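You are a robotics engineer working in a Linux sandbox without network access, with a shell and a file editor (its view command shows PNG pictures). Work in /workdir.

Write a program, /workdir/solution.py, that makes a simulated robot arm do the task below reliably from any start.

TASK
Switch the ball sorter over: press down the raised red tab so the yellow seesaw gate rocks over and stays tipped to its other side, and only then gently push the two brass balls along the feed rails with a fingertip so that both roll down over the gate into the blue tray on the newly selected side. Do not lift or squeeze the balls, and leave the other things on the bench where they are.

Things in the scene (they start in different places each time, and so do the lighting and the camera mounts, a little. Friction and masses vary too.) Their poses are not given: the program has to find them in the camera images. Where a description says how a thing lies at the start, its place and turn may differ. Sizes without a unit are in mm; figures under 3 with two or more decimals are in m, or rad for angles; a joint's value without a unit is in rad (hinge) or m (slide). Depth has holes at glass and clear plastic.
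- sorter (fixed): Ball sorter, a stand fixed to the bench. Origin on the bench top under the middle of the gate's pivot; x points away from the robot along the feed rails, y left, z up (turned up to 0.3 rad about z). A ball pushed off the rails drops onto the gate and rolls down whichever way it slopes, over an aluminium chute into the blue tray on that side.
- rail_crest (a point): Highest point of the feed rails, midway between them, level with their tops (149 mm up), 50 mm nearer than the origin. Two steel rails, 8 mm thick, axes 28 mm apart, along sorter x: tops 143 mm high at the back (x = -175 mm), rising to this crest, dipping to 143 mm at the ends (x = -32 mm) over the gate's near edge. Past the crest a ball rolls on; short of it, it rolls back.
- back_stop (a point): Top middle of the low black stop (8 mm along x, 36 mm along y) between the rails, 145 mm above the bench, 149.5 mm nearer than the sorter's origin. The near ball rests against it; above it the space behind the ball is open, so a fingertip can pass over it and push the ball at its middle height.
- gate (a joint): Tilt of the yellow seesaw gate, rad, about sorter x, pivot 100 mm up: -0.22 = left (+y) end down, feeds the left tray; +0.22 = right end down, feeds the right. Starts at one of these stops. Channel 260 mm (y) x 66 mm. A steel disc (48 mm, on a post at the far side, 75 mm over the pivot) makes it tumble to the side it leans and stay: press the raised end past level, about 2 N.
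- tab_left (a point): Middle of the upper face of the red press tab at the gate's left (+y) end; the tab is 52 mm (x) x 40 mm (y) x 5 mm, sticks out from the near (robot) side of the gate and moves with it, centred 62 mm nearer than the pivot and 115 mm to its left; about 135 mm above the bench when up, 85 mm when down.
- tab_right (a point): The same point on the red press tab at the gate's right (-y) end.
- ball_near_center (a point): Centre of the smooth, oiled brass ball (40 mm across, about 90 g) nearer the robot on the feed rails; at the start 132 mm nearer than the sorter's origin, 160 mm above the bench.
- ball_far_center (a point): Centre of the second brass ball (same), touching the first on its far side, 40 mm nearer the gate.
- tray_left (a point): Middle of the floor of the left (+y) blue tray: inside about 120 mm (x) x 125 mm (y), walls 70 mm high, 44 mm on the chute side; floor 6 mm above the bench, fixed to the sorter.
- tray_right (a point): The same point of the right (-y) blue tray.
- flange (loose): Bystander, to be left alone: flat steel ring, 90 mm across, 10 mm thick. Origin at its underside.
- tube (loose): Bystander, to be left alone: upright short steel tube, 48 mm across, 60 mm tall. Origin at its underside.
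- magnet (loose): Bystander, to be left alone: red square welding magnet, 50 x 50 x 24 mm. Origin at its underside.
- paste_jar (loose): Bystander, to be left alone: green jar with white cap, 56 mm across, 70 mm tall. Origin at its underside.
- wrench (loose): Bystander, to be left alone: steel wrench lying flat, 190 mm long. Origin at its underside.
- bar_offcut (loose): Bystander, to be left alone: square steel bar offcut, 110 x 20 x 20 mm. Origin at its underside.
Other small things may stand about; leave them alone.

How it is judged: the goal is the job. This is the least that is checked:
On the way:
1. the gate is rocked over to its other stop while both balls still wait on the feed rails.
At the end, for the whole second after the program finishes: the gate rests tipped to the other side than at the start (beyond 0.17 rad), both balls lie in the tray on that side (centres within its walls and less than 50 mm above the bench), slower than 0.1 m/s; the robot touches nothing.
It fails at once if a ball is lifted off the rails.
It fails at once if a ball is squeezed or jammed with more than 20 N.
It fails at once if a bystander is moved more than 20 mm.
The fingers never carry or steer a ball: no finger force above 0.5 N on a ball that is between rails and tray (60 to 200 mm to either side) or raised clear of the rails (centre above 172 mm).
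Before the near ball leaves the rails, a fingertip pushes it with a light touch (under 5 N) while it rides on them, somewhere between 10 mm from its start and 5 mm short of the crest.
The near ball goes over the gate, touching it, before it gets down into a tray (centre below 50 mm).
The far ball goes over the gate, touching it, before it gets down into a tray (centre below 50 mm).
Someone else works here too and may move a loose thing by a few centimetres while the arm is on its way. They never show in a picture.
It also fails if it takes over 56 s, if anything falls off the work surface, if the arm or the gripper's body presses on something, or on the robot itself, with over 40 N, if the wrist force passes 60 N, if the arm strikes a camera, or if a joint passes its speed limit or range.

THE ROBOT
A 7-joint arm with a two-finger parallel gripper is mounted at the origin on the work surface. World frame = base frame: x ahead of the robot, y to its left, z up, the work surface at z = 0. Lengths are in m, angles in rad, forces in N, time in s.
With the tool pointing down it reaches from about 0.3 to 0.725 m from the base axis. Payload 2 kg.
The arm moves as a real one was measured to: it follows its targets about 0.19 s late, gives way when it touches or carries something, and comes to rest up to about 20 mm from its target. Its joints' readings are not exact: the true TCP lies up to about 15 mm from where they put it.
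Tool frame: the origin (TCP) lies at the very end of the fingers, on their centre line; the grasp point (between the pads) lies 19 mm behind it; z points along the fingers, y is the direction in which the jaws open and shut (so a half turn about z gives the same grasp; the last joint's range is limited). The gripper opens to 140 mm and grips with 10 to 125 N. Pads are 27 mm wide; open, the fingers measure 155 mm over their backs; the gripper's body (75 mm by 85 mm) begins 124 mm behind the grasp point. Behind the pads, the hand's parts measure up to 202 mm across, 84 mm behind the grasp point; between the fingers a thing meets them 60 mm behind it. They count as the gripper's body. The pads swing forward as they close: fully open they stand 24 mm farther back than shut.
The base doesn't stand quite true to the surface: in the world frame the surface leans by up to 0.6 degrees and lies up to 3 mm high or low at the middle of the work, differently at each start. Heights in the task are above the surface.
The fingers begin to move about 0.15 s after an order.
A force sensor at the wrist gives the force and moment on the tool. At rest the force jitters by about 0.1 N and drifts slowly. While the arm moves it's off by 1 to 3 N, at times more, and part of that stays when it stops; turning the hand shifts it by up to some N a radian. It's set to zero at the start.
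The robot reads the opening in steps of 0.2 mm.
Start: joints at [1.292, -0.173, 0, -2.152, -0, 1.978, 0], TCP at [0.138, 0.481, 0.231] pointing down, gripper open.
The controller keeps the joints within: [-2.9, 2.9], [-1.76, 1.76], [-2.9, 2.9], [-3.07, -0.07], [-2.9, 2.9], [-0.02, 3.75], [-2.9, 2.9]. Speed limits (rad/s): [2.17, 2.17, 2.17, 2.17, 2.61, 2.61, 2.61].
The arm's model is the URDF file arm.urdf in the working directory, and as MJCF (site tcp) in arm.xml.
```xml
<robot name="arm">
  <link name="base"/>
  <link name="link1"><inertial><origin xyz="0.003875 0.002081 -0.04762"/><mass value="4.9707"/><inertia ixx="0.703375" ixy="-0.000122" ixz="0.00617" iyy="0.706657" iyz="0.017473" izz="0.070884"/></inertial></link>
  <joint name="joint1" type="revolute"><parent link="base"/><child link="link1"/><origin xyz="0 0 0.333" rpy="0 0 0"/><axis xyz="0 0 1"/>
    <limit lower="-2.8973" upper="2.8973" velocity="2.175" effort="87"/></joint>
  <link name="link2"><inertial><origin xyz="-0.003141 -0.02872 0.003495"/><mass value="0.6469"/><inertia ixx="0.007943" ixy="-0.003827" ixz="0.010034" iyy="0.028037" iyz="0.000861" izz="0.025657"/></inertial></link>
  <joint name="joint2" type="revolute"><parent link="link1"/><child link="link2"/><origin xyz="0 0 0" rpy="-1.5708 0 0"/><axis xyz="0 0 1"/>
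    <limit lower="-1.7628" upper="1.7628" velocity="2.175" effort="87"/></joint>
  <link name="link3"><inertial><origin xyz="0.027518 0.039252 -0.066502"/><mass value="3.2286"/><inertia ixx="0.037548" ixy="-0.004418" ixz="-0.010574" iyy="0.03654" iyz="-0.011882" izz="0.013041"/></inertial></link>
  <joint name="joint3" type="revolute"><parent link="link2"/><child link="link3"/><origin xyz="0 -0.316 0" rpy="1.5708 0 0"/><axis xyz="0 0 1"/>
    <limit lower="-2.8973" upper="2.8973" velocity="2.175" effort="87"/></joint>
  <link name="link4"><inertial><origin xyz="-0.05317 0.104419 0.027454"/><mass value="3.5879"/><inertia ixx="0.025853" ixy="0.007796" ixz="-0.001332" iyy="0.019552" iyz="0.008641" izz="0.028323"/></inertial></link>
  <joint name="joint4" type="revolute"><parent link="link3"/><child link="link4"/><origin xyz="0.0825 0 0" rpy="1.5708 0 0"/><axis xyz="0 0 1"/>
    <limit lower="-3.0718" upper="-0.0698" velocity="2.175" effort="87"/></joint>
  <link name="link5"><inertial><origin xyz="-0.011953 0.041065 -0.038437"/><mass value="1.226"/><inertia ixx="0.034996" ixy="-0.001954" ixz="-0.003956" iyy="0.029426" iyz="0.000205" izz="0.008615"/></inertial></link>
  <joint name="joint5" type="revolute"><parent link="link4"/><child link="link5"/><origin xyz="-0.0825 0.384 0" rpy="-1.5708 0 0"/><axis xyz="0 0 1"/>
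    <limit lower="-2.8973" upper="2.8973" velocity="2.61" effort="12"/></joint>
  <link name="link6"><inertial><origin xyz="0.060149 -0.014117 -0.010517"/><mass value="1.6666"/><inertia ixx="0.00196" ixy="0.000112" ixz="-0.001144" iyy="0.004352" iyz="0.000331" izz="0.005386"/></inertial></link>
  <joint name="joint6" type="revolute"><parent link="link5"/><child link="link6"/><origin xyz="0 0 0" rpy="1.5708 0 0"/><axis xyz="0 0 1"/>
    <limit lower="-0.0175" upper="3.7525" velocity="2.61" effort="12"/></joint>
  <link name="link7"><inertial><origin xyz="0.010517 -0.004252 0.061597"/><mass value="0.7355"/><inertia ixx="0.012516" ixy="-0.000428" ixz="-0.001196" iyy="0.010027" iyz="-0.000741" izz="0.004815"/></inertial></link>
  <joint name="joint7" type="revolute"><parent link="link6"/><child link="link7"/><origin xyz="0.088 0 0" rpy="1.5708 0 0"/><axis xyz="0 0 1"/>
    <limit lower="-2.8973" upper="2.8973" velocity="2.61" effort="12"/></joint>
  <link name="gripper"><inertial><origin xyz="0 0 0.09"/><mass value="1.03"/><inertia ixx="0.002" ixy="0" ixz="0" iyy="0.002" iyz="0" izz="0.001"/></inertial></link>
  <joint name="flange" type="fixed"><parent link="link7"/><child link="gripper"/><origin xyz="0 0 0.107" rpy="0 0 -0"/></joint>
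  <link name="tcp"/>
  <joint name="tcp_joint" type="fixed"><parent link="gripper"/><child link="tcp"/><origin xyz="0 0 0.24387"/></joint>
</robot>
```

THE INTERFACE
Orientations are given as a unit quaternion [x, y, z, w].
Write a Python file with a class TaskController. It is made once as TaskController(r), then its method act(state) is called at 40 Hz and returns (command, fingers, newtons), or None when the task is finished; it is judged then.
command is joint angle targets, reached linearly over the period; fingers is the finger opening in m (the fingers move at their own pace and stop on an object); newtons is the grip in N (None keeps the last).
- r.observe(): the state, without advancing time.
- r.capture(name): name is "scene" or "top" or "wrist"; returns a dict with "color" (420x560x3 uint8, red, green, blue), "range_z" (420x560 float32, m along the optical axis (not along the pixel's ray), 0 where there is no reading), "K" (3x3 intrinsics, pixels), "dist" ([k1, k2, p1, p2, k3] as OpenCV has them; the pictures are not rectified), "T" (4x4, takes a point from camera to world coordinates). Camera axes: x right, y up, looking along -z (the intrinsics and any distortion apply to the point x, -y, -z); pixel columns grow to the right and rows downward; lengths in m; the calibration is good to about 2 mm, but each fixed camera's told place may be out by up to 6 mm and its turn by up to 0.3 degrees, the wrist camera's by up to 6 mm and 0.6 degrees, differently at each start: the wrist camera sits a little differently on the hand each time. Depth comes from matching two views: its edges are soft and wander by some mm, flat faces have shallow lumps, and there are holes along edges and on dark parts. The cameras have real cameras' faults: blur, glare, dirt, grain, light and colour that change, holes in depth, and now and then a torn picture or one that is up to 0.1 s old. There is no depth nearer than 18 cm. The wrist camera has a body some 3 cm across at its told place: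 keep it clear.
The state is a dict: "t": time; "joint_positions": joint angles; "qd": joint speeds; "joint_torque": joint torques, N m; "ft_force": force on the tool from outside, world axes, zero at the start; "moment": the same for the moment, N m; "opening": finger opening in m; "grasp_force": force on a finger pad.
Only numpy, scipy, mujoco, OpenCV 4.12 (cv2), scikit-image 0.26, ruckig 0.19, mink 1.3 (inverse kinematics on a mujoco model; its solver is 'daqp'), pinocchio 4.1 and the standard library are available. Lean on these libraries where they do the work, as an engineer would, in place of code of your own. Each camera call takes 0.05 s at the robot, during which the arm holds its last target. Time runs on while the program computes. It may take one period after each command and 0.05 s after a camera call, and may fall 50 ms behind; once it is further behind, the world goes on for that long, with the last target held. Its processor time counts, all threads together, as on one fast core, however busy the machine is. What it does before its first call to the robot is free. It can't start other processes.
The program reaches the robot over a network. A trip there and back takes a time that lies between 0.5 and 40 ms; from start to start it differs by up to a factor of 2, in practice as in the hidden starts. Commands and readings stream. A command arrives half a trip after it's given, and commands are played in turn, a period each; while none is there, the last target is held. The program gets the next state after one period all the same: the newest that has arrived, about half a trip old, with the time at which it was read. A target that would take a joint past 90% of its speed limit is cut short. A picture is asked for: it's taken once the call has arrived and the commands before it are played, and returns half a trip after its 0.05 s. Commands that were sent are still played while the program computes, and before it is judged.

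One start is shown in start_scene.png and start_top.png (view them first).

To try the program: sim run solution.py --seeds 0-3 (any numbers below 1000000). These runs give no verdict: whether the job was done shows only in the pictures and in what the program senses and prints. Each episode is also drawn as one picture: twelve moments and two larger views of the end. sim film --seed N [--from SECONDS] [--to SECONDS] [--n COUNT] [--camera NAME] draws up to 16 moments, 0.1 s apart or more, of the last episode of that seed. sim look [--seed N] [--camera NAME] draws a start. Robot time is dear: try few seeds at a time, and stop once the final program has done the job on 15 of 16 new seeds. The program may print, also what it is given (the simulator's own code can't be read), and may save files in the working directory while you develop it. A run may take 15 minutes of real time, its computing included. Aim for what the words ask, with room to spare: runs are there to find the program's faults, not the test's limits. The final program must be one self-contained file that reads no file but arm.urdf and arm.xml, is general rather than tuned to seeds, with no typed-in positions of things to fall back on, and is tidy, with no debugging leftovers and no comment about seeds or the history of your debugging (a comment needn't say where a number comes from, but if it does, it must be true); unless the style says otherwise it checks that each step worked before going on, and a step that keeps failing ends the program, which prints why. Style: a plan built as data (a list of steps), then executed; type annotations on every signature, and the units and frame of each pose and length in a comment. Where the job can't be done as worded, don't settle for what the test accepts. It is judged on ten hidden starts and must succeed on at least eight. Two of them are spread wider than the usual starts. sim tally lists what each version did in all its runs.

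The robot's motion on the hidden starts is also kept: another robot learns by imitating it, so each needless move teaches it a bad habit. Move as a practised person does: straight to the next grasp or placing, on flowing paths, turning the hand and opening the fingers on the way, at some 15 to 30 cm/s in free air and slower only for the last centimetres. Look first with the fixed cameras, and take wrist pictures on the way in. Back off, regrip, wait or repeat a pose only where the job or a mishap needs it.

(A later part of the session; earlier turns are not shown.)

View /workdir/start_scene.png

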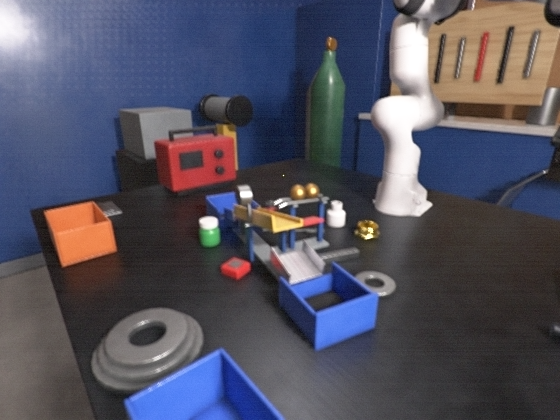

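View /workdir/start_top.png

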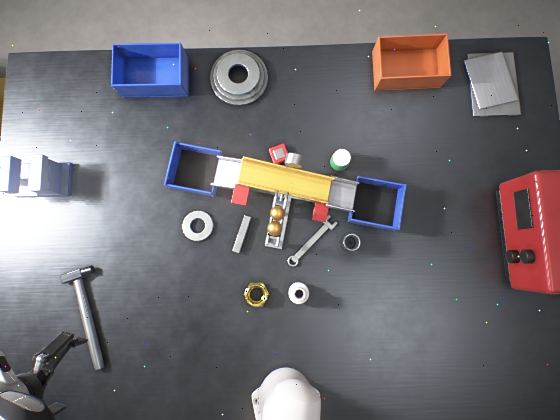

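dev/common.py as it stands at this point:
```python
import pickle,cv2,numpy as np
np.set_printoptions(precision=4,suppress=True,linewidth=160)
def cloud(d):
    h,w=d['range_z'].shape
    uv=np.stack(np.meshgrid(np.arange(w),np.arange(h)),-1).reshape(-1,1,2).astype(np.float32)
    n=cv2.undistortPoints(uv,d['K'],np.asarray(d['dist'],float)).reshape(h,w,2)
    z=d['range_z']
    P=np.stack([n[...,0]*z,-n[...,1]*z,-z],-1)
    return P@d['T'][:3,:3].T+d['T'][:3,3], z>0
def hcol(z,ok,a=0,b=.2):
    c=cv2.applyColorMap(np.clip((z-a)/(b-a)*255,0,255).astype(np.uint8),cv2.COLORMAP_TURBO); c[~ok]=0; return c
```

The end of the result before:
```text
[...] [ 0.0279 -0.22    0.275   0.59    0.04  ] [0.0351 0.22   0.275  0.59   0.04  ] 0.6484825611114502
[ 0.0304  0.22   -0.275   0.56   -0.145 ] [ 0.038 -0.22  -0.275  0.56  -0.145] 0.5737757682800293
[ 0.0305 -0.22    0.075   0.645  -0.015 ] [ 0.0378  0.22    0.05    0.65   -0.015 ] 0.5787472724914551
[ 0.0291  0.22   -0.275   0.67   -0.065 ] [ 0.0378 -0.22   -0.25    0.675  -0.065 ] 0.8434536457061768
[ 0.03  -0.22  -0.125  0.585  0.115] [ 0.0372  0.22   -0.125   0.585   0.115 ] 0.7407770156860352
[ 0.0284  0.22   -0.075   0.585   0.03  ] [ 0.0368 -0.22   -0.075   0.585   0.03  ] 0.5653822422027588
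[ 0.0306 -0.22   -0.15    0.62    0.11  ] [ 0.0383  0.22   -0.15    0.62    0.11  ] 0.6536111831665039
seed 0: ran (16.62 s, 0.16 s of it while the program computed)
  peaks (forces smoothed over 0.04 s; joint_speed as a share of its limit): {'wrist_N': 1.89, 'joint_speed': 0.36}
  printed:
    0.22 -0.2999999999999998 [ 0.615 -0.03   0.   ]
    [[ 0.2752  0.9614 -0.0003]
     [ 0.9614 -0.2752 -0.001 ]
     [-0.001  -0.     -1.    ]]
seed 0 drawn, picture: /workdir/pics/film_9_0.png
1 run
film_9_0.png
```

```bash
cd /workdir; cat > dev/v2.py <<'E'
from common import *
import sys,mujoco
log,pics,est=pickle.load(open(sys.argv[1],'rb'))
ims=[]
for p in pics[1:]:
    d=p[1]; P,ok=cloud(d); ims.append(np.vstack([d['color'][...,::-1],hcol(P[...,2],ok,0,.26)]))
while len(ims)%4: ims.append(ims[0]*0)
cv2.imwrite('dev/d.png',np.vstack([np.hstack(ims[i:i+4]) for i in range(0,len(ims),4)]))
m=mujoco.MjModel.from_xml_path('arm.xml'); D=mujoco.MjData(m)
def fk(q):
    D.qpos[:]=q; mujoco.mj_kinematics(m,D); T=np.eye(4); T[:3,3]=D.site_xpos[0]; T[:3,:3]=D.site_xmat[0].reshape(3,3); return T
for p in pics[1:]:
    print(p[2]['t'],p[3]['t'],*[(np.linalg.inv(fk(s['joint_positions']))@p[1]['T'])[:3,3] for s in p[2:]])
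print(np.linalg.inv(fk(p[3]['joint_positions']))@p[1]['T'])
for s,q in log[::8]:
    print(f"{s['t']:.2f}",fk(q)[:3,3],(fk(s['joint_positions'])[:3,3]-fk(q)[:3,3])*1000,np.round((s['joint_positions']-q)*1000,1),s['ft_force'].round(1),round(s['opening'],3))
E
python dev/v2.py dev/ex0.pkl; python -c "import matplotlib"
```

View /workdir/dev/d.png

View /workdir/pics/film_9_0.png

```text
1.9667 2.025 [-0.0798  0.0065 -0.2239] [-0.0691 -0.0113 -0.2226]
2.275 2.3333 [-0.079   0.0059 -0.2238] [-0.0733 -0.0083 -0.2233]
2.5833 2.65 [-0.0756 -0.0027 -0.2237] [-0.0702 -0.0164 -0.2234]
4.2 4.2667 [-0.0782  0.004  -0.2238] [-0.0782  0.004  -0.2238]
6.2667 6.3333 [-0.0782  0.004  -0.2238] [-0.0782  0.004  -0.2238]
9.1333 9.2 [-0.0782  0.004  -0.2238] [-0.0782  0.004  -0.2238]
11.2 11.2667 [-0.0782  0.004  -0.2238] [-0.0782  0.004  -0.2238]
15.2667 15.325 [-0.0782  0.004  -0.2238] [-0.0782  0.004  -0.2238]
[[-0.0003 -0.9728 -0.2315 -0.0782]
 [-1.      0.0007 -0.0016  0.004 ]
 [ 0.0017  0.2314 -0.9728 -0.2238]
 [ 0.      0.      0.      1.    ]]
0.22 [0.1375 0.4804 0.2308] [-0.1244 -0.4261 -3.2391] [ 0.   7.8 -0.   1.5  0.  -0.8 -0. ] [-0.  0. -0.] 0.14
0.42 [0.1392 0.479  0.2309] [-1.8124  1.0175 -3.3099] [ 4.  10.6  0.   4.3  0.  -0.8  4. ] [-0.1 -0.  -0.3] 0.132
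0.62 [0.1477 0.4717 0.2313] [-9.8971  8.1611 -3.7034] [24.7 24.5 -1.  18.1  0.  -0.7 24.3] [-0.3  0.  -0.2] 0.082
0.82 [0.1665 0.4556 0.2321] [-23.0478  21.4256  -5.7028] [64.4 52.9 -6.4 43.   0.   0.2 67.6] [-1.3  0.4  0.2] 0.032
1.02 [0.1967 0.4298 0.2333] [-34.3038  35.9314  -9.0792] [102.   83.   -8.7  65.5   0.    3.  106.6] [-0.1  0.8 -0.5] 0.0
1.22 [0.2375 0.3949 0.2351] [-42.8152  47.7768  -9.7398] [138.3  89.8 -11.9  67.9   0.    8.1 141. ] [ 0.3  0.9 -0.8] 0.0
1.42 [0.2867 0.3528 0.2372] [-49.4173  56.1618  -9.1563] [170.4  70.6 -15.   47.4   0.   14.5 170.8] [-0.9  0.6 -0.9] 0.0
1.62 [0.3412 0.3062 0.2395] [-53.4254  60.2404  -8.9532] [189.5  31.7 -17.5   8.4   0.   20.  188.1] [-0.5  1.2  0.5] 0.0
1.82 [0.3972 0.2583 0.2419] [-56.0136  58.2958 -10.051 ] [188.8 -19.4 -19.2 -45.    0.   25.1 186.5] [ 0.1  0.9 -0.6] 0.0
2.08 [0.4507 0.2125 0.2442] [-46.041   35.0539  -8.3693] [ 127.3  -76.2  -20.6 -101.5    0.    33.1  125.5] [ 0.9 -1.3  0.1] 0.0
2.27 [0.4981 0.1719 0.2462] [-54.4883  40.7387  -8.0792] [ 135.2 -115.1  -21.9 -148.4    0.    46.4  131.7] [-0.1  1.   0.4] 0.0
2.53 [0.5364 0.1392 0.2478] [-41.809   32.3182  -8.8621] [ 101.1 -107.9  -21.9 -151.7    0.    62.6   97.8] [-1.5  0.   0.2] 0.0
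2.80 [0.5637 0.1158 0.249 ] [-27.5409  20.2582  -9.1528] [  67.7  -82.5  -21.9 -128.     0.    63.1   65.3] [ 0.9 -0.4 -0.7] 0.0
3.00 [0.5797 0.1021 0.2497] [-21.6463  16.1101  -8.9084] [  56.4  -69.5  -21.9 -113.8    0.    60.3   53. ] [-0.1 -0.8  0.3] 0.0
3.20 [0.5861 0.0966 0.25  ] [-10.2538   6.6106  -8.4987] [ 36.1 -40.6 -21.9 -77.2   0.   51.3  33.7] [ 0.3 -0.6 -0. ] 0.0
3.40 [0.587  0.0959 0.25  ] [-2.199   1.1126 -8.8723] [ 24.6 -16.6 -21.9 -47.    0.   43.1  22.6] [ 0.1 -0.4  0.2] 0.0
3.60 [0.587  0.0959 0.25  ] [-0.1125  0.8926 -8.6148] [ 23.6  -9.2 -21.9 -36.7   0.   39.   21.3] [-0.2  0.3 -0.1] 0.0
3.80 [0.587  0.0959 0.25  ] [ 0.0024  0.9133 -8.0552] [ 23.6  -9.1 -21.9 -35.    0.   37.5  21.2] [-0.1  0.3 -0.1] 0.0
4.00 [0.587  0.0959 0.25  ] [-0.0078  0.9113 -7.9979] [ 23.6  -9.1 -21.9 -34.9   0.   37.3  21.2] [-0.2  0.2 -0.1] 0.0
4.20 [0.587  0.0959 0.25  ] [-0.0172  0.9121 -7.9905] [ 23.6  -9.1 -21.9 -34.9   0.   37.2  21.2] [-0.1  0.2  0. ] 0.0
4.47 [0.587  0.0959 0.2453] [-0.0194  0.908  -3.2738] [ 23.6 -10.6 -21.9 -24.7   0.   25.6  21.2] [-0.1  0.2 -0.1] 0.0
4.67 [0.587  0.0959 0.2283] [-0.3309  0.8512 11.6389] [ 23.6 -14.  -21.9   9.9   0.  -15.9  21.2] [-0.2 -0.2  0.1] 0.0
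4.87 [0.587  0.0959 0.2065] [-2.2302  0.4976 21.9973] [ 23.6 -10.  -21.9  45.5   0.  -63.6  21.2] [ 0.3 -0.3  0.8] 0.0
5.07 [0.587  0.0959 0.1924] [-2.086   0.444  13.8946] [ 23.6   0.1 -21.9  39.7   0.  -54.8  21.2] [ 0.5 -0.4 -0.8] 0.0
5.27 [0.587  0.0959 0.19  ] [-2.5767  0.287  -1.4435] [ 23.6  13.2 -21.9  18.1   0.  -24.6  21.2] [ 0.5 -0.5 -0.6] 0.0
5.47 [0.587  0.0959 0.19  ] [-2.7869  0.2378 -5.2576] [ 23.6  15.7 -21.9  11.6   0.  -15.9  21.2] [-0.   0.1  0.2] 0.0
5.67 [0.587  0.0959 0.19  ] [-2.3977  0.3003 -5.1668] [ 23.6  15.7 -21.9  11.6   0.  -14.8  21.2] [0.2 0.1 0. ] 0.0
5.87 [0.587  0.0959 0.19  ] [-2.3622  0.3079 -5.1572] [ 23.6  15.7 -21.9  11.6   0.  -14.7  21.2] [0.2 0.1 0. ] 0.0
6.07 [0.587  0.0959 0.19  ] [-2.3601  0.308  -5.1581] [ 23.6  15.7 -21.9  11.6   0.  -14.7  21.2] [0.2 0.1 0.1] 0.0
6.27 [0.587  0.0959 0.19  ] [-2.3592  0.3082 -5.1725] [ 23.6  15.8 -21.9  11.6   0.  -14.7  21.2] [ 0.2  0.  -0.1] 0.0
6.53 [0.587  0.0959 0.197 ] [ -2.3603   0.3096 -12.1173] [ 23.6  20.7 -21.9   0.    0.    1.9  21.2] [0.2 0.1 0. ] 0.0
6.73 [0.587  0.0959 0.2179] [ -1.768    0.4104 -32.1133] [ 23.6  32.8 -21.9 -36.4   0.   52.2  21.1] [-0.1 -0.1 -0.8] 0.0
6.93 [0.587  0.0959 0.2363] [  3.6948   1.3725 -36.1898] [ 23.6  31.9 -21.9 -51.5   0.   82.8  21.1] [ 0.2  0.2 -0.1] 0.0
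7.13 [0.5869 0.0959 0.24  ] [  4.9295   1.6616 -17.6693] [ 23.6  16.4 -21.9 -25.7   0.   49.2  21.1] [-0.2  0.4  1.4] 0.0
7.33 [0.5802 0.0923 0.2405] [11.6633  5.2963 -9.9723] [ 27.9  32.  -21.9  13.5   0.   28.7  25.3] [ 0.3 -0.   0.3] 0.0
7.53 [0.5533 0.078  0.2424] [ 36.4994  18.0215 -11.9698] [ 43.5 118.7 -21.9 117.3   0.    7.1  40.4] [ 1.2  0.9 -0.1] 0.0
7.73 [0.512  0.0559 0.2454] [ 60.96    27.9988 -14.0422] [ 58.8 204.9 -21.9 207.5   0.   -6.2  55.6] [ 0.9  1.4 -0.2] 0.0
7.93 [0.4729 0.0351 0.2482] [ 62.953   26.2821 -10.9406] [ 61.7 215.4 -21.9 208.3   0.   -5.   59.1] [0.4 1.5 0.6] 0.0
8.13 [0.4512 0.0235 0.2498] [42.8483 15.7449 -5.6667] [ 48.  148.2 -21.9 136.    0.    1.4  45.9] [-0.8 -0.7  0.3] 0.0
8.33 [0.4478 0.0217 0.25  ] [16.5966  5.3151 -3.3425] [ 29.6  61.1 -21.9  51.3   0.    2.8  27.3] [-0.6 -1.4  0.8] 0.0
8.53 [0.4478 0.0217 0.25  ] [ 5.4673  3.2543 -4.1614] [ 26.1  27.7 -21.9  17.1   0.    2.8  23.2] [-0.1  0.2 -0. ] 0.0
8.73 [0.4478 0.0217 0.25  ] [ 3.8087  3.179  -5.6714] [ 26.1  26.6 -21.9  12.8   0.    2.8  23.2] [0.3 0.2 0.1] 0.0
8.93 [0.4478 0.0217 0.25  ] [ 3.7144  3.1756 -5.7782] [ 26.1  26.6 -21.9  12.6   0.    2.8  23.2] [0.1 0.1 0.1] 0.0
9.13 [0.4478 0.0217 0.25  ] [ 3.7155  3.1759 -5.7716] [ 26.1  26.6 -21.9  12.6   0.    2.8  23.2] [0.2 0.  0.2] 0.0
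9.40 [0.4478 0.0217 0.2468] [ 3.7051  3.1754 -2.6327] [ 26.1  25.1 -21.9  19.3   0.   -5.5  23.2] [0.2 0.  0.2] 0.0
9.60 [0.4478 0.0217 0.2355] [2.0433 3.0972 6.7853] [ 26.1  19.  -21.9  38.9   0.  -35.1  23.2] [ 0.6 -0.3  1. ] 0.0
9.80 [0.4478 0.0217 0.221 ] [-0.9733  2.9906 13.0306] [ 26.1   9.7 -21.9  47.4   0.  -57.6  23.2] [0.2 0.1 0.6] 0.0
10.00 [0.4478 0.0217 0.2116] [-2.8867  2.9725  9.0241] [ 26.1   4.1 -21.9  31.8   0.  -46.4  23.2] [-0.1  0.4 -0.2] 0.0
10.20 [0.4478 0.0217 0.21  ] [-3.99    2.9544 -0.2803] [ 26.1   8.9 -21.9  12.2   0.  -23.4  23.2] [ 0.   0.2 -0.5] 0.0
10.40 [0.4478 0.0217 0.21  ] [-4.1558  2.9511 -3.1981] [ 26.1  11.2 -21.9   6.8   0.  -16.1  23.2] [ 0.  -0.   0.2] 0.0
10.60 [0.4478 0.0217 0.21  ] [-3.8985  2.9653 -3.1397] [ 26.1  11.2 -21.9   6.8   0.  -15.4  23.2] [0.3 0.  0.3] 0.0
10.80 [0.4478 0.0217 0.21  ] [-3.8765  2.9668 -3.1345] [ 26.1  11.2 -21.9   6.8   0.  -15.3  23.2] [0.2 0.  0.2] 0.0
11.00 [0.4478 0.0217 0.21  ] [-3.8743  2.9659 -3.1345] [ 26.1  11.2 -21.9   6.8   0.  -15.3  23.2] [0.3 0.1 0.2] 0.0
11.20 [0.4478 0.0217 0.21  ] [-3.8736  2.967  -3.1342] [ 26.1  11.2 -21.9   6.8   0.  -15.3  23.2] [0.2 0.  0.2] 0.0
11.47 [0.4482 0.0216 0.21  ] [-4.2459  3.0837 -3.1327] [ 26.4  10.  -21.9   5.7   0.  -15.4  23.5] [0.1 0.  0.2] 0.0
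11.67 [0.4501 0.021  0.21  ] [-6.0025  3.6799 -3.0995] [ 27.9   4.2 -21.9   0.2   0.  -15.3  24.9] [ 0.1 -0.1  0.3] 0.0
11.87 [0.4543 0.0197 0.21  ] [-9.5054  4.9306 -3.0538] [ 31.   -8.4 -21.9 -12.1   0.  -13.7  27.6] [-0.   0.   0.2] 0.0
12.07 [0.461  0.0176 0.21  ] [-14.4836   5.9142  -4.2728] [ 33.5 -25.  -21.9 -32.1   0.   -8.1  30. ] [ 0.3  0.  -0. ] 0.0
12.27 [0.4701 0.0148 0.21  ] [-19.7794   6.5273  -5.955 ] [ 35.  -41.3 -21.9 -53.4   0.   -1.5  31.5] [-0.4  0.4 -0.1] 0.0
12.47 [0.4811 0.0114 0.21  ] [-22.6495   7.0684  -5.772 ] [ 36.1 -51.7 -21.9 -64.7   0.    1.1  32.6] [-0.3  0.7  0.3] 0.0
12.67 [0.4933 0.0077 0.21  ] [-24.1952   7.361   -5.6033] [ 36.4 -57.  -21.9 -71.5   0.    3.2  32.9] [-0.3 -0.1 -0.1] 0.0
12.87 [0.5058 0.0038 0.21  ] [-24.5384   7.3576  -5.7151] [ 36.  -58.4 -21.9 -75.3   0.    6.2  32.4] [-0.1 -0.   0.2] 0.0
13.07 [0.5177 0.0001 0.21  ] [-23.4833   7.0588  -5.923 ] [ 35.  -56.5 -21.9 -75.9   0.   10.3  31.4] [0.5 0.4 0.3] 0.0
13.27 [ 0.5283 -0.0032  0.21  ] [-21.1146   6.4814  -6.212 ] [ 33.6 -51.5 -21.9 -73.    0.   14.7  30. ] [-0.4  0.3 -0.1] 0.0
13.47 [ 0.5368 -0.0058  0.21  ] [-17.7008   5.6832  -6.571 ] [ 31.9 -43.7 -21.9 -66.8   0.   18.9  28.4] [-0.4  0.3  0.4] 0.0
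13.67 [ 0.5429 -0.0077  0.21  ] [-13.666    4.7493  -6.9396] [ 30.1 -34.1 -21.9 -57.9   0.   22.3  26.6] [ 0.3 -0.   0. ] 0.0
13.87 [ 0.5465 -0.0088  0.21  ] [-9.5719  3.8133 -7.2559] [ 28.5 -23.9 -21.9 -47.6   0.   24.3  25. ] [-0.2  0.2  0.3] 0.0
14.07 [ 0.5479 -0.0093  0.21  ] [-6.0624  3.0328 -7.4665] [ 27.1 -14.8 -21.9 -37.8   0.   25.2  23.7] [0.1 0.5 0.3] 0.0
14.27 [ 0.5481 -0.0093  0.21  ] [-3.8456  2.5861 -7.5462] [ 26.4  -9.  -21.9 -31.3   0.   25.3  22.9] [-0.1 -0.   0.2] 0.0
14.47 [ 0.5481 -0.0093  0.21  ] [-3.1952  2.5278 -7.4854] [ 26.3  -7.5 -21.9 -29.4   0.   25.3  22.8] [0.  0.  0.2] 0.0
14.67 [ 0.5481 -0.0093  0.21  ] [-3.1164  2.5258 -7.4059] [ 26.3  -7.5 -21.9 -29.2   0.   25.3  22.8] [-0.  -0.   0.2] 0.0
14.87 [ 0.5481 -0.0093  0.21  ] [-3.1139  2.5255 -7.4051] [ 26.3  -7.5 -21.9 -29.2   0.   25.3  22.8] [-0.1  0.1  0.1] 0.0
15.07 [ 0.5481 -0.0093  0.21  ] [-3.1144  2.5271 -7.4056] [ 26.3  -7.5 -21.9 -29.2   0.   25.3  22.8] [-0.1  0.1  0.1] 0.0
Traceback (most recent call last):
  File "<string>", line 1, in <module>
    import matplotlib
ModuleNotFoundError: No module named 'matplotlib'
```

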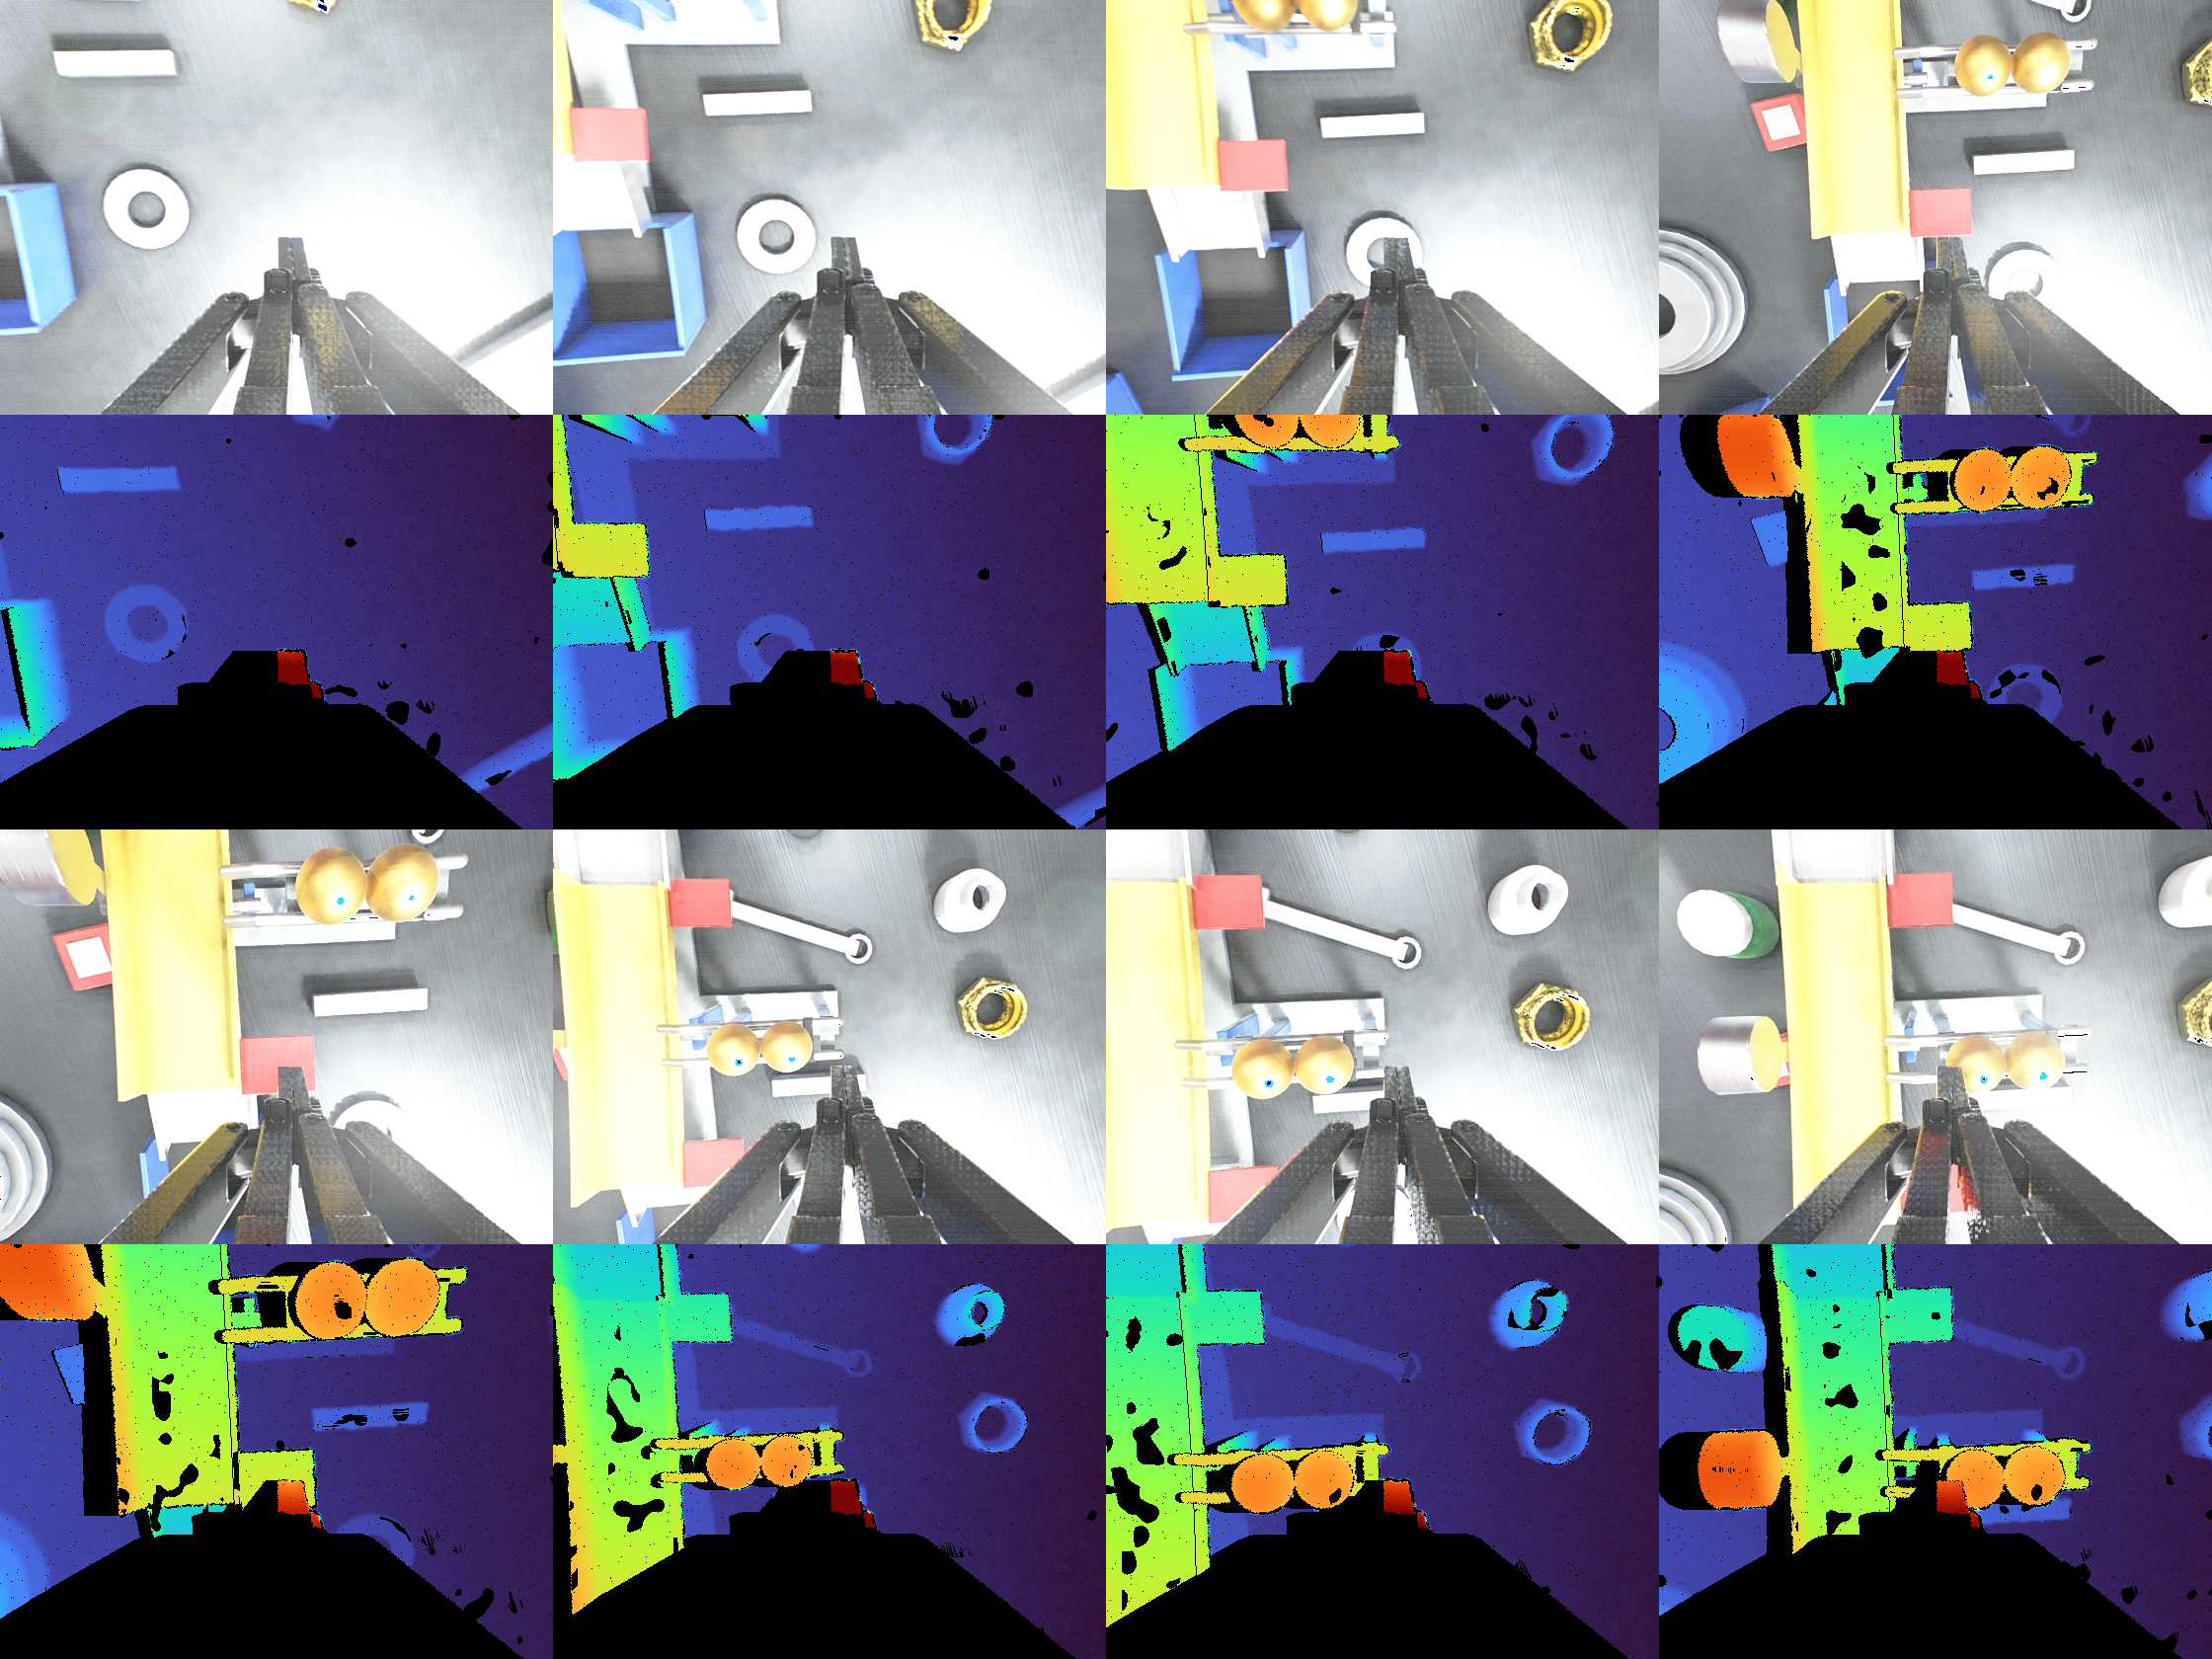

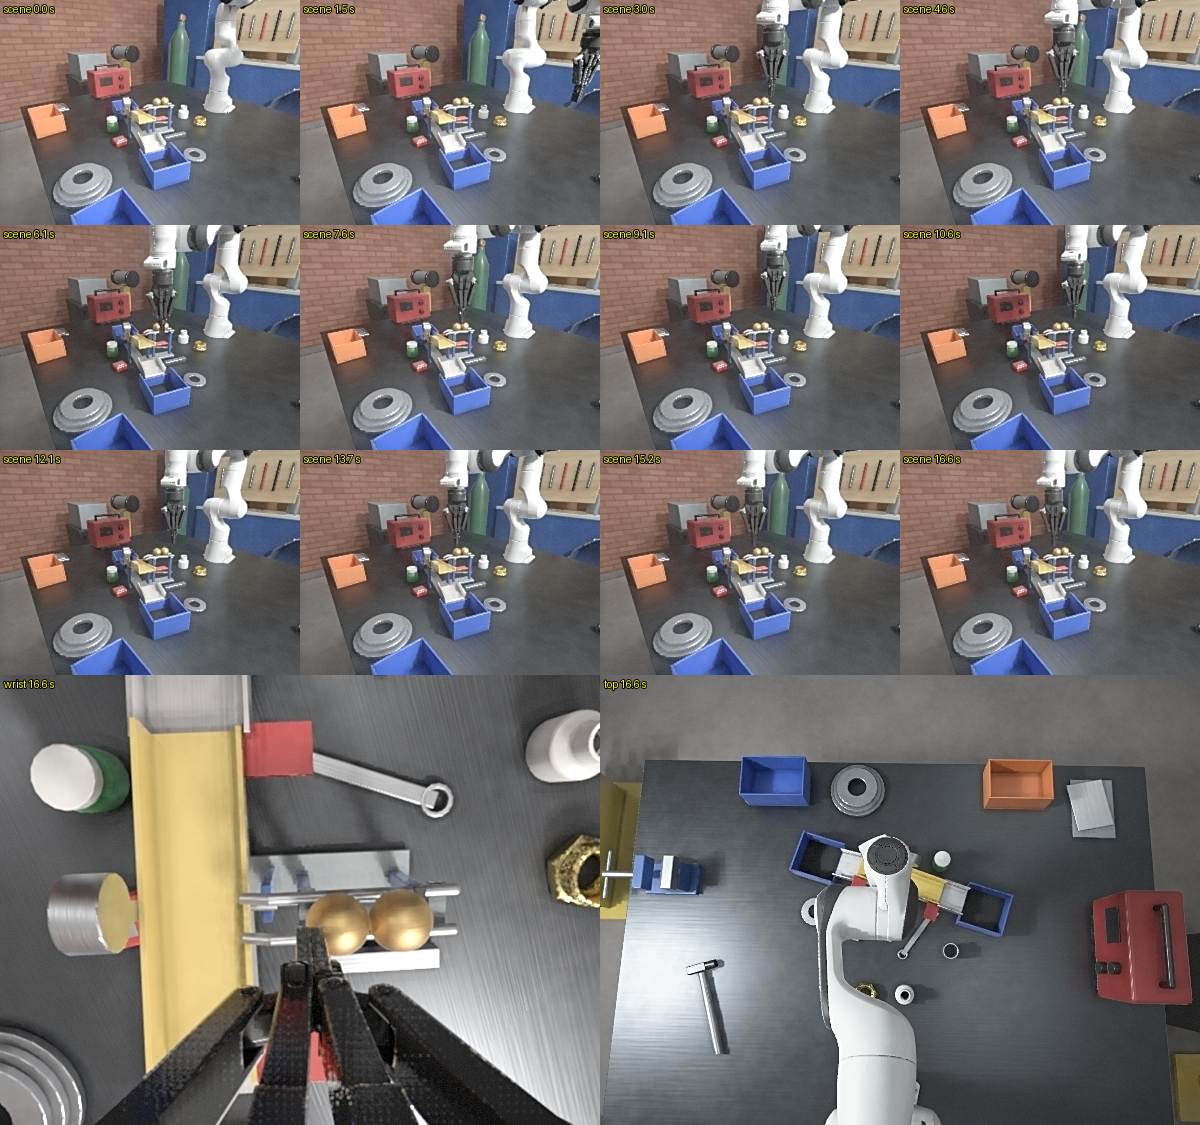

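```bash
cd /workdir; cat > dev/v3.py <<'E'
from common import *
import sys,mujoco
from scipy.optimize import least_squares
from scipy.spatial.transform import Rotation as Rot
log,pics,est=pickle.load(open('dev/ex0.pkl','rb'))
m=mujoco.MjModel.from_xml_path('arm.xml'); D=mujoco.MjData(m)
def fk(q):
    D.qpos[:]=q; mujoco.mj_kinematics(m,D); T=np.eye(4); T[:3,3]=D.site_xpos[0]; T[:3,:3]=D.site_xmat[0].reshape(3,3); return T
M=np.linalg.inv(fk(pics[-1][3]['joint_positions']))@pics[-1][1]['T']
def scat(a,b,ra,rb,sc,col=None):
    im=np.full((int((rb[1]-rb[0])*sc),int((ra[1]-ra[0])*sc),3),255,np.uint8)
    for v in range(ra[0],ra[1],10): cv2.line(im,(int((v-ra[0])*sc),0),(int((v-ra[0])*sc),9999),(150,150,255) if v%50==0 else (225,225,225))
    for v in range(rb[0],rb[1],10): cv2.line(im,(0,int((rb[1]-v)*sc)),(9999,int((rb[1]-v)*sc)),(150,150,255) if v%50==0 else (225,225,225))
    i=((rb[1]-b*1e3)*sc).astype(int); j=((a*1e3-ra[0])*sc).astype(int); k=(i>=0)&(j>=0)&(i<im.shape[0])&(j<im.shape[1]); im[i[k],j[k]]=0; return im
if __name__=='__main__':
  rows=[]
  for p in (pics[1],pics[4],pics[5],pics[7]):
    d=dict(p[1]); d['T']=M; P,ok=cloud(d); q=P[ok&(P[...,2]<.02)]
    sl=np.s_[225:295,260:330]
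    z=d['range_z'][sl]
    rows.append(np.hstack([cv2.resize(x,(400,400),interpolation=cv2.INTER_NEAREST) for x in (d['color'][sl][...,::-1],hcol(z,z>0,.17,.26))]+[scat(q[:,0],q[:,2],(-40,10),(-40,10),8),scat(q[:,1],q[:,2],(-20,30),(-40,10),8)]))
  cv2.imwrite('dev/d.png',np.vstack(rows))
  print(pics[4][1]['range_z'][236:275:2,278:310:3]*1000)
  t=np.array([s['t'] for s,q in log]); C=np.array([fk(q)[:3,3] for s,q in log]); X=np.array([fk(s['joint_positions'])[:3,3] for s,q in log])
  def sim(par):
    tt=np.arange(t[0],t[-1],.005); u=np.stack([np.interp(tt-par[0],np.c_[t,t+.0249].ravel(),np.c_[np.r_[C[0,k],C[:-1,k]],C[:,k]].ravel()) for k in range(3)],1)
    from scipy.signal import lfilter
    y=u-u[0]
    for tau in par[1:3]: a=np.exp(-.005/max(tau,1e-4)); y=lfilter([1-a],[1,-a],y,axis=0)
    y=y+u[0]; return np.stack([np.interp(t,tt,y[:,k]) for k in range(3)],1)-X
  for f,x0 in ((lambda p:[*p,0],[.03,.15]),(lambda p:p,[.02,.12,.04])):
    r=least_squares(lambda p:np.diff(sim(f(p))[::4],axis=0).ravel(),x0,diff_step=1e-2); e=sim(f(r.x)); print(r.x,e.std(0),e.mean(0))
  print(np.c_[t,e*1000][::10].round(1))
E
python dev/v3.py
```

View /workdir/dev/d.png

```text
[[329.095  328.3911 327.8307 328.3676 327.8826 328.3211 332.2342 332.0699 329.5289 331.2748 344.6113]
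 [328.3831 309.0891 304.0448 309.4726 310.1129 319.5586 338.1685   0.     325.0404   0.       0.    ]
 [  0.     242.403  237.4686 242.2524   0.       0.     260.4707   0.     242.6683 252.0801   0.    ]
 [  0.       0.     225.799  226.1406 225.4774 228.014  226.5622 225.9574 224.8008 229.2804   0.    ]
 [  0.       0.     220.6285 221.905  221.6078 223.2562 223.0702 221.3246 222.1014 222.6238   0.    ]
 [  0.       0.     217.4549 219.2692 218.8784 220.4964 220.2912 219.5643 219.2448 218.2309   0.    ]
 [  0.       0.     215.0303 215.0749 215.5318 217.0355 216.8151 216.6778 215.8811 214.4927   0.    ]
 [  0.     210.267  209.8484 211.1381 212.1017 212.2694 214.2392 214.1358 212.9538 212.5544 248.9008]
 [  0.     208.2476 205.9209 207.1343 208.411  209.3762 209.915  210.471  210.5258 210.1952   0.    ]
 [  0.       0.     203.6609 204.7391 205.6982 205.7179 207.0477 205.5491 207.6669 206.4241 229.1593]
 [  0.     201.0798 201.8652 200.2966 200.6717 202.5688 203.7948 203.2205 201.9872 203.0319 215.7727]
 [  0.     197.4251 196.016  197.853  199.7228 199.0564 199.8775 199.6577 199.5232 200.337  208.8012]
 [  0.       0.     193.8699 194.6298 196.745  196.7404 196.5675 196.8789 197.2172 196.7914 200.3704]
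 [  0.     192.1547 192.7877 193.0779 192.6801 193.1331 195.2231 192.1755 192.6633 194.6516 195.4924]
 [  0.     191.5271 190.8649 190.5242 190.3704 190.1028 191.3068 188.6385 190.8284 190.8044 191.5665]
 [  0.       0.     187.2934 188.2642 189.2531 187.4744 188.4548 188.9031 187.3434 188.5345 187.5857]
 [  0.     186.9248 185.9169 187.174  185.2848 186.0203 185.0773   0.     183.1161 183.1391 185.0905]
 [  0.     184.9054 184.6253 183.0684 182.9    181.6127 182.3037 182.3343 182.0352 181.4303 182.4585]
 [  0.       0.       0.       0.       0.     180.2188 182.2236 182.054  181.2092 180.4568 181.2033]
 [  0.       0.       0.       0.       0.       0.       0.       0.       0.       0.       0.    ]]
[0.1353 0.0981] [0.0055 0.0026 0.002 ] [ 0.0002 -0.0013  0.0062]
[0.107  0.0638 0.0638] [0.0055 0.0026 0.002 ] [ 0.0002 -0.0013  0.0062]
[[  0.2   0.1   0.4   3.2]
 [  0.5   0.2   0.4   3.2]
 [  0.7   1.6  -1.7   3.7]
 [  1.    0.1  -5.4   7.1]
 [  1.2  -6.2  -5.9   7.6]
 [  1.5 -11.9  -4.    6.4]
 [  1.7 -15.6  -0.6   6. ]
 [  2.   -9.9   8.1   7.5]
 [  2.3  -2.5   8.1   5.6]
 [  2.6  -2.4   5.2   7.3]
 [  2.9  -1.2   3.9   8.2]
 [  3.2  -0.5   2.7   7.9]
 [  3.4  -0.4   1.1   8.8]
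 [  3.6  -0.1  -0.8   8.4]
 [  3.9  -0.   -0.9   8. ]
 [  4.2   0.   -0.9   8. ]
 [  4.5   0.   -0.9   8. ]
 [  4.7   0.6  -0.8   6. ]
 [  5.    2.2  -0.5   4.8]
 [  5.2   2.4  -0.3   7.6]
 [  5.5   2.8  -0.2   5.9]
 [  5.7   2.4  -0.3   5.2]
 [  6.    2.4  -0.3   5.2]
 [  6.2   2.4  -0.3   5.2]
 [  6.5   2.4  -0.3   5.2]
 [  6.8   0.5  -0.6  10.5]
 [  7.   -4.6  -1.6  10.9]
 [  7.3  -5.   -1.7   8.1]
 [  7.5  -7.7  -2.7   9.8]
 [  7.8 -12.6  -1.4  10.2]
 [  8.  -11.9   1.4   5. ]
 [  8.3  -8.2   0.3   2.6]
 [  8.5  -4.5  -2.7   4.1]
 [  8.8  -3.7  -3.2   5.8]
 [  9.   -3.7  -3.2   5.8]
 [  9.4  -3.7  -3.2   5.8]
 [  9.6  -2.   -3.1   5.4]
 [  9.8   1.5  -3.    4.4]
 [ 10.1   3.6  -3.    4.4]
 [ 10.4   4.2  -2.9   4. ]
 [ 10.6   3.9  -3.    3.2]
 [ 10.8   3.9  -3.    3.1]
 [ 11.1   3.9  -3.    3.1]
 [ 11.4   3.9  -3.    3.1]
 [ 11.7   4.   -3.1   3.1]
 [ 11.9   5.1  -3.5   3.2]
 [ 12.2   7.9  -3.3   5.4]
 [ 12.4   9.2  -3.    5.9]
 [ 12.7   9.   -2.7   5.6]
 [ 12.9   8.6  -2.4   5.8]
 [ 13.2   7.7  -2.2   6.1]
 [ 13.4   6.5  -2.2   6.5]
 [ 13.7   5.2  -2.1   6.9]
 [ 13.9   4.1  -2.2   7.3]
 [ 14.2   3.4  -2.3   7.5]
 [ 14.4   3.1  -2.5   7.5]
 [ 14.7   3.1  -2.5   7.4]
 [ 14.9   3.1  -2.5   7.4]
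 [ 15.2   3.1  -2.5   7.4]]
```

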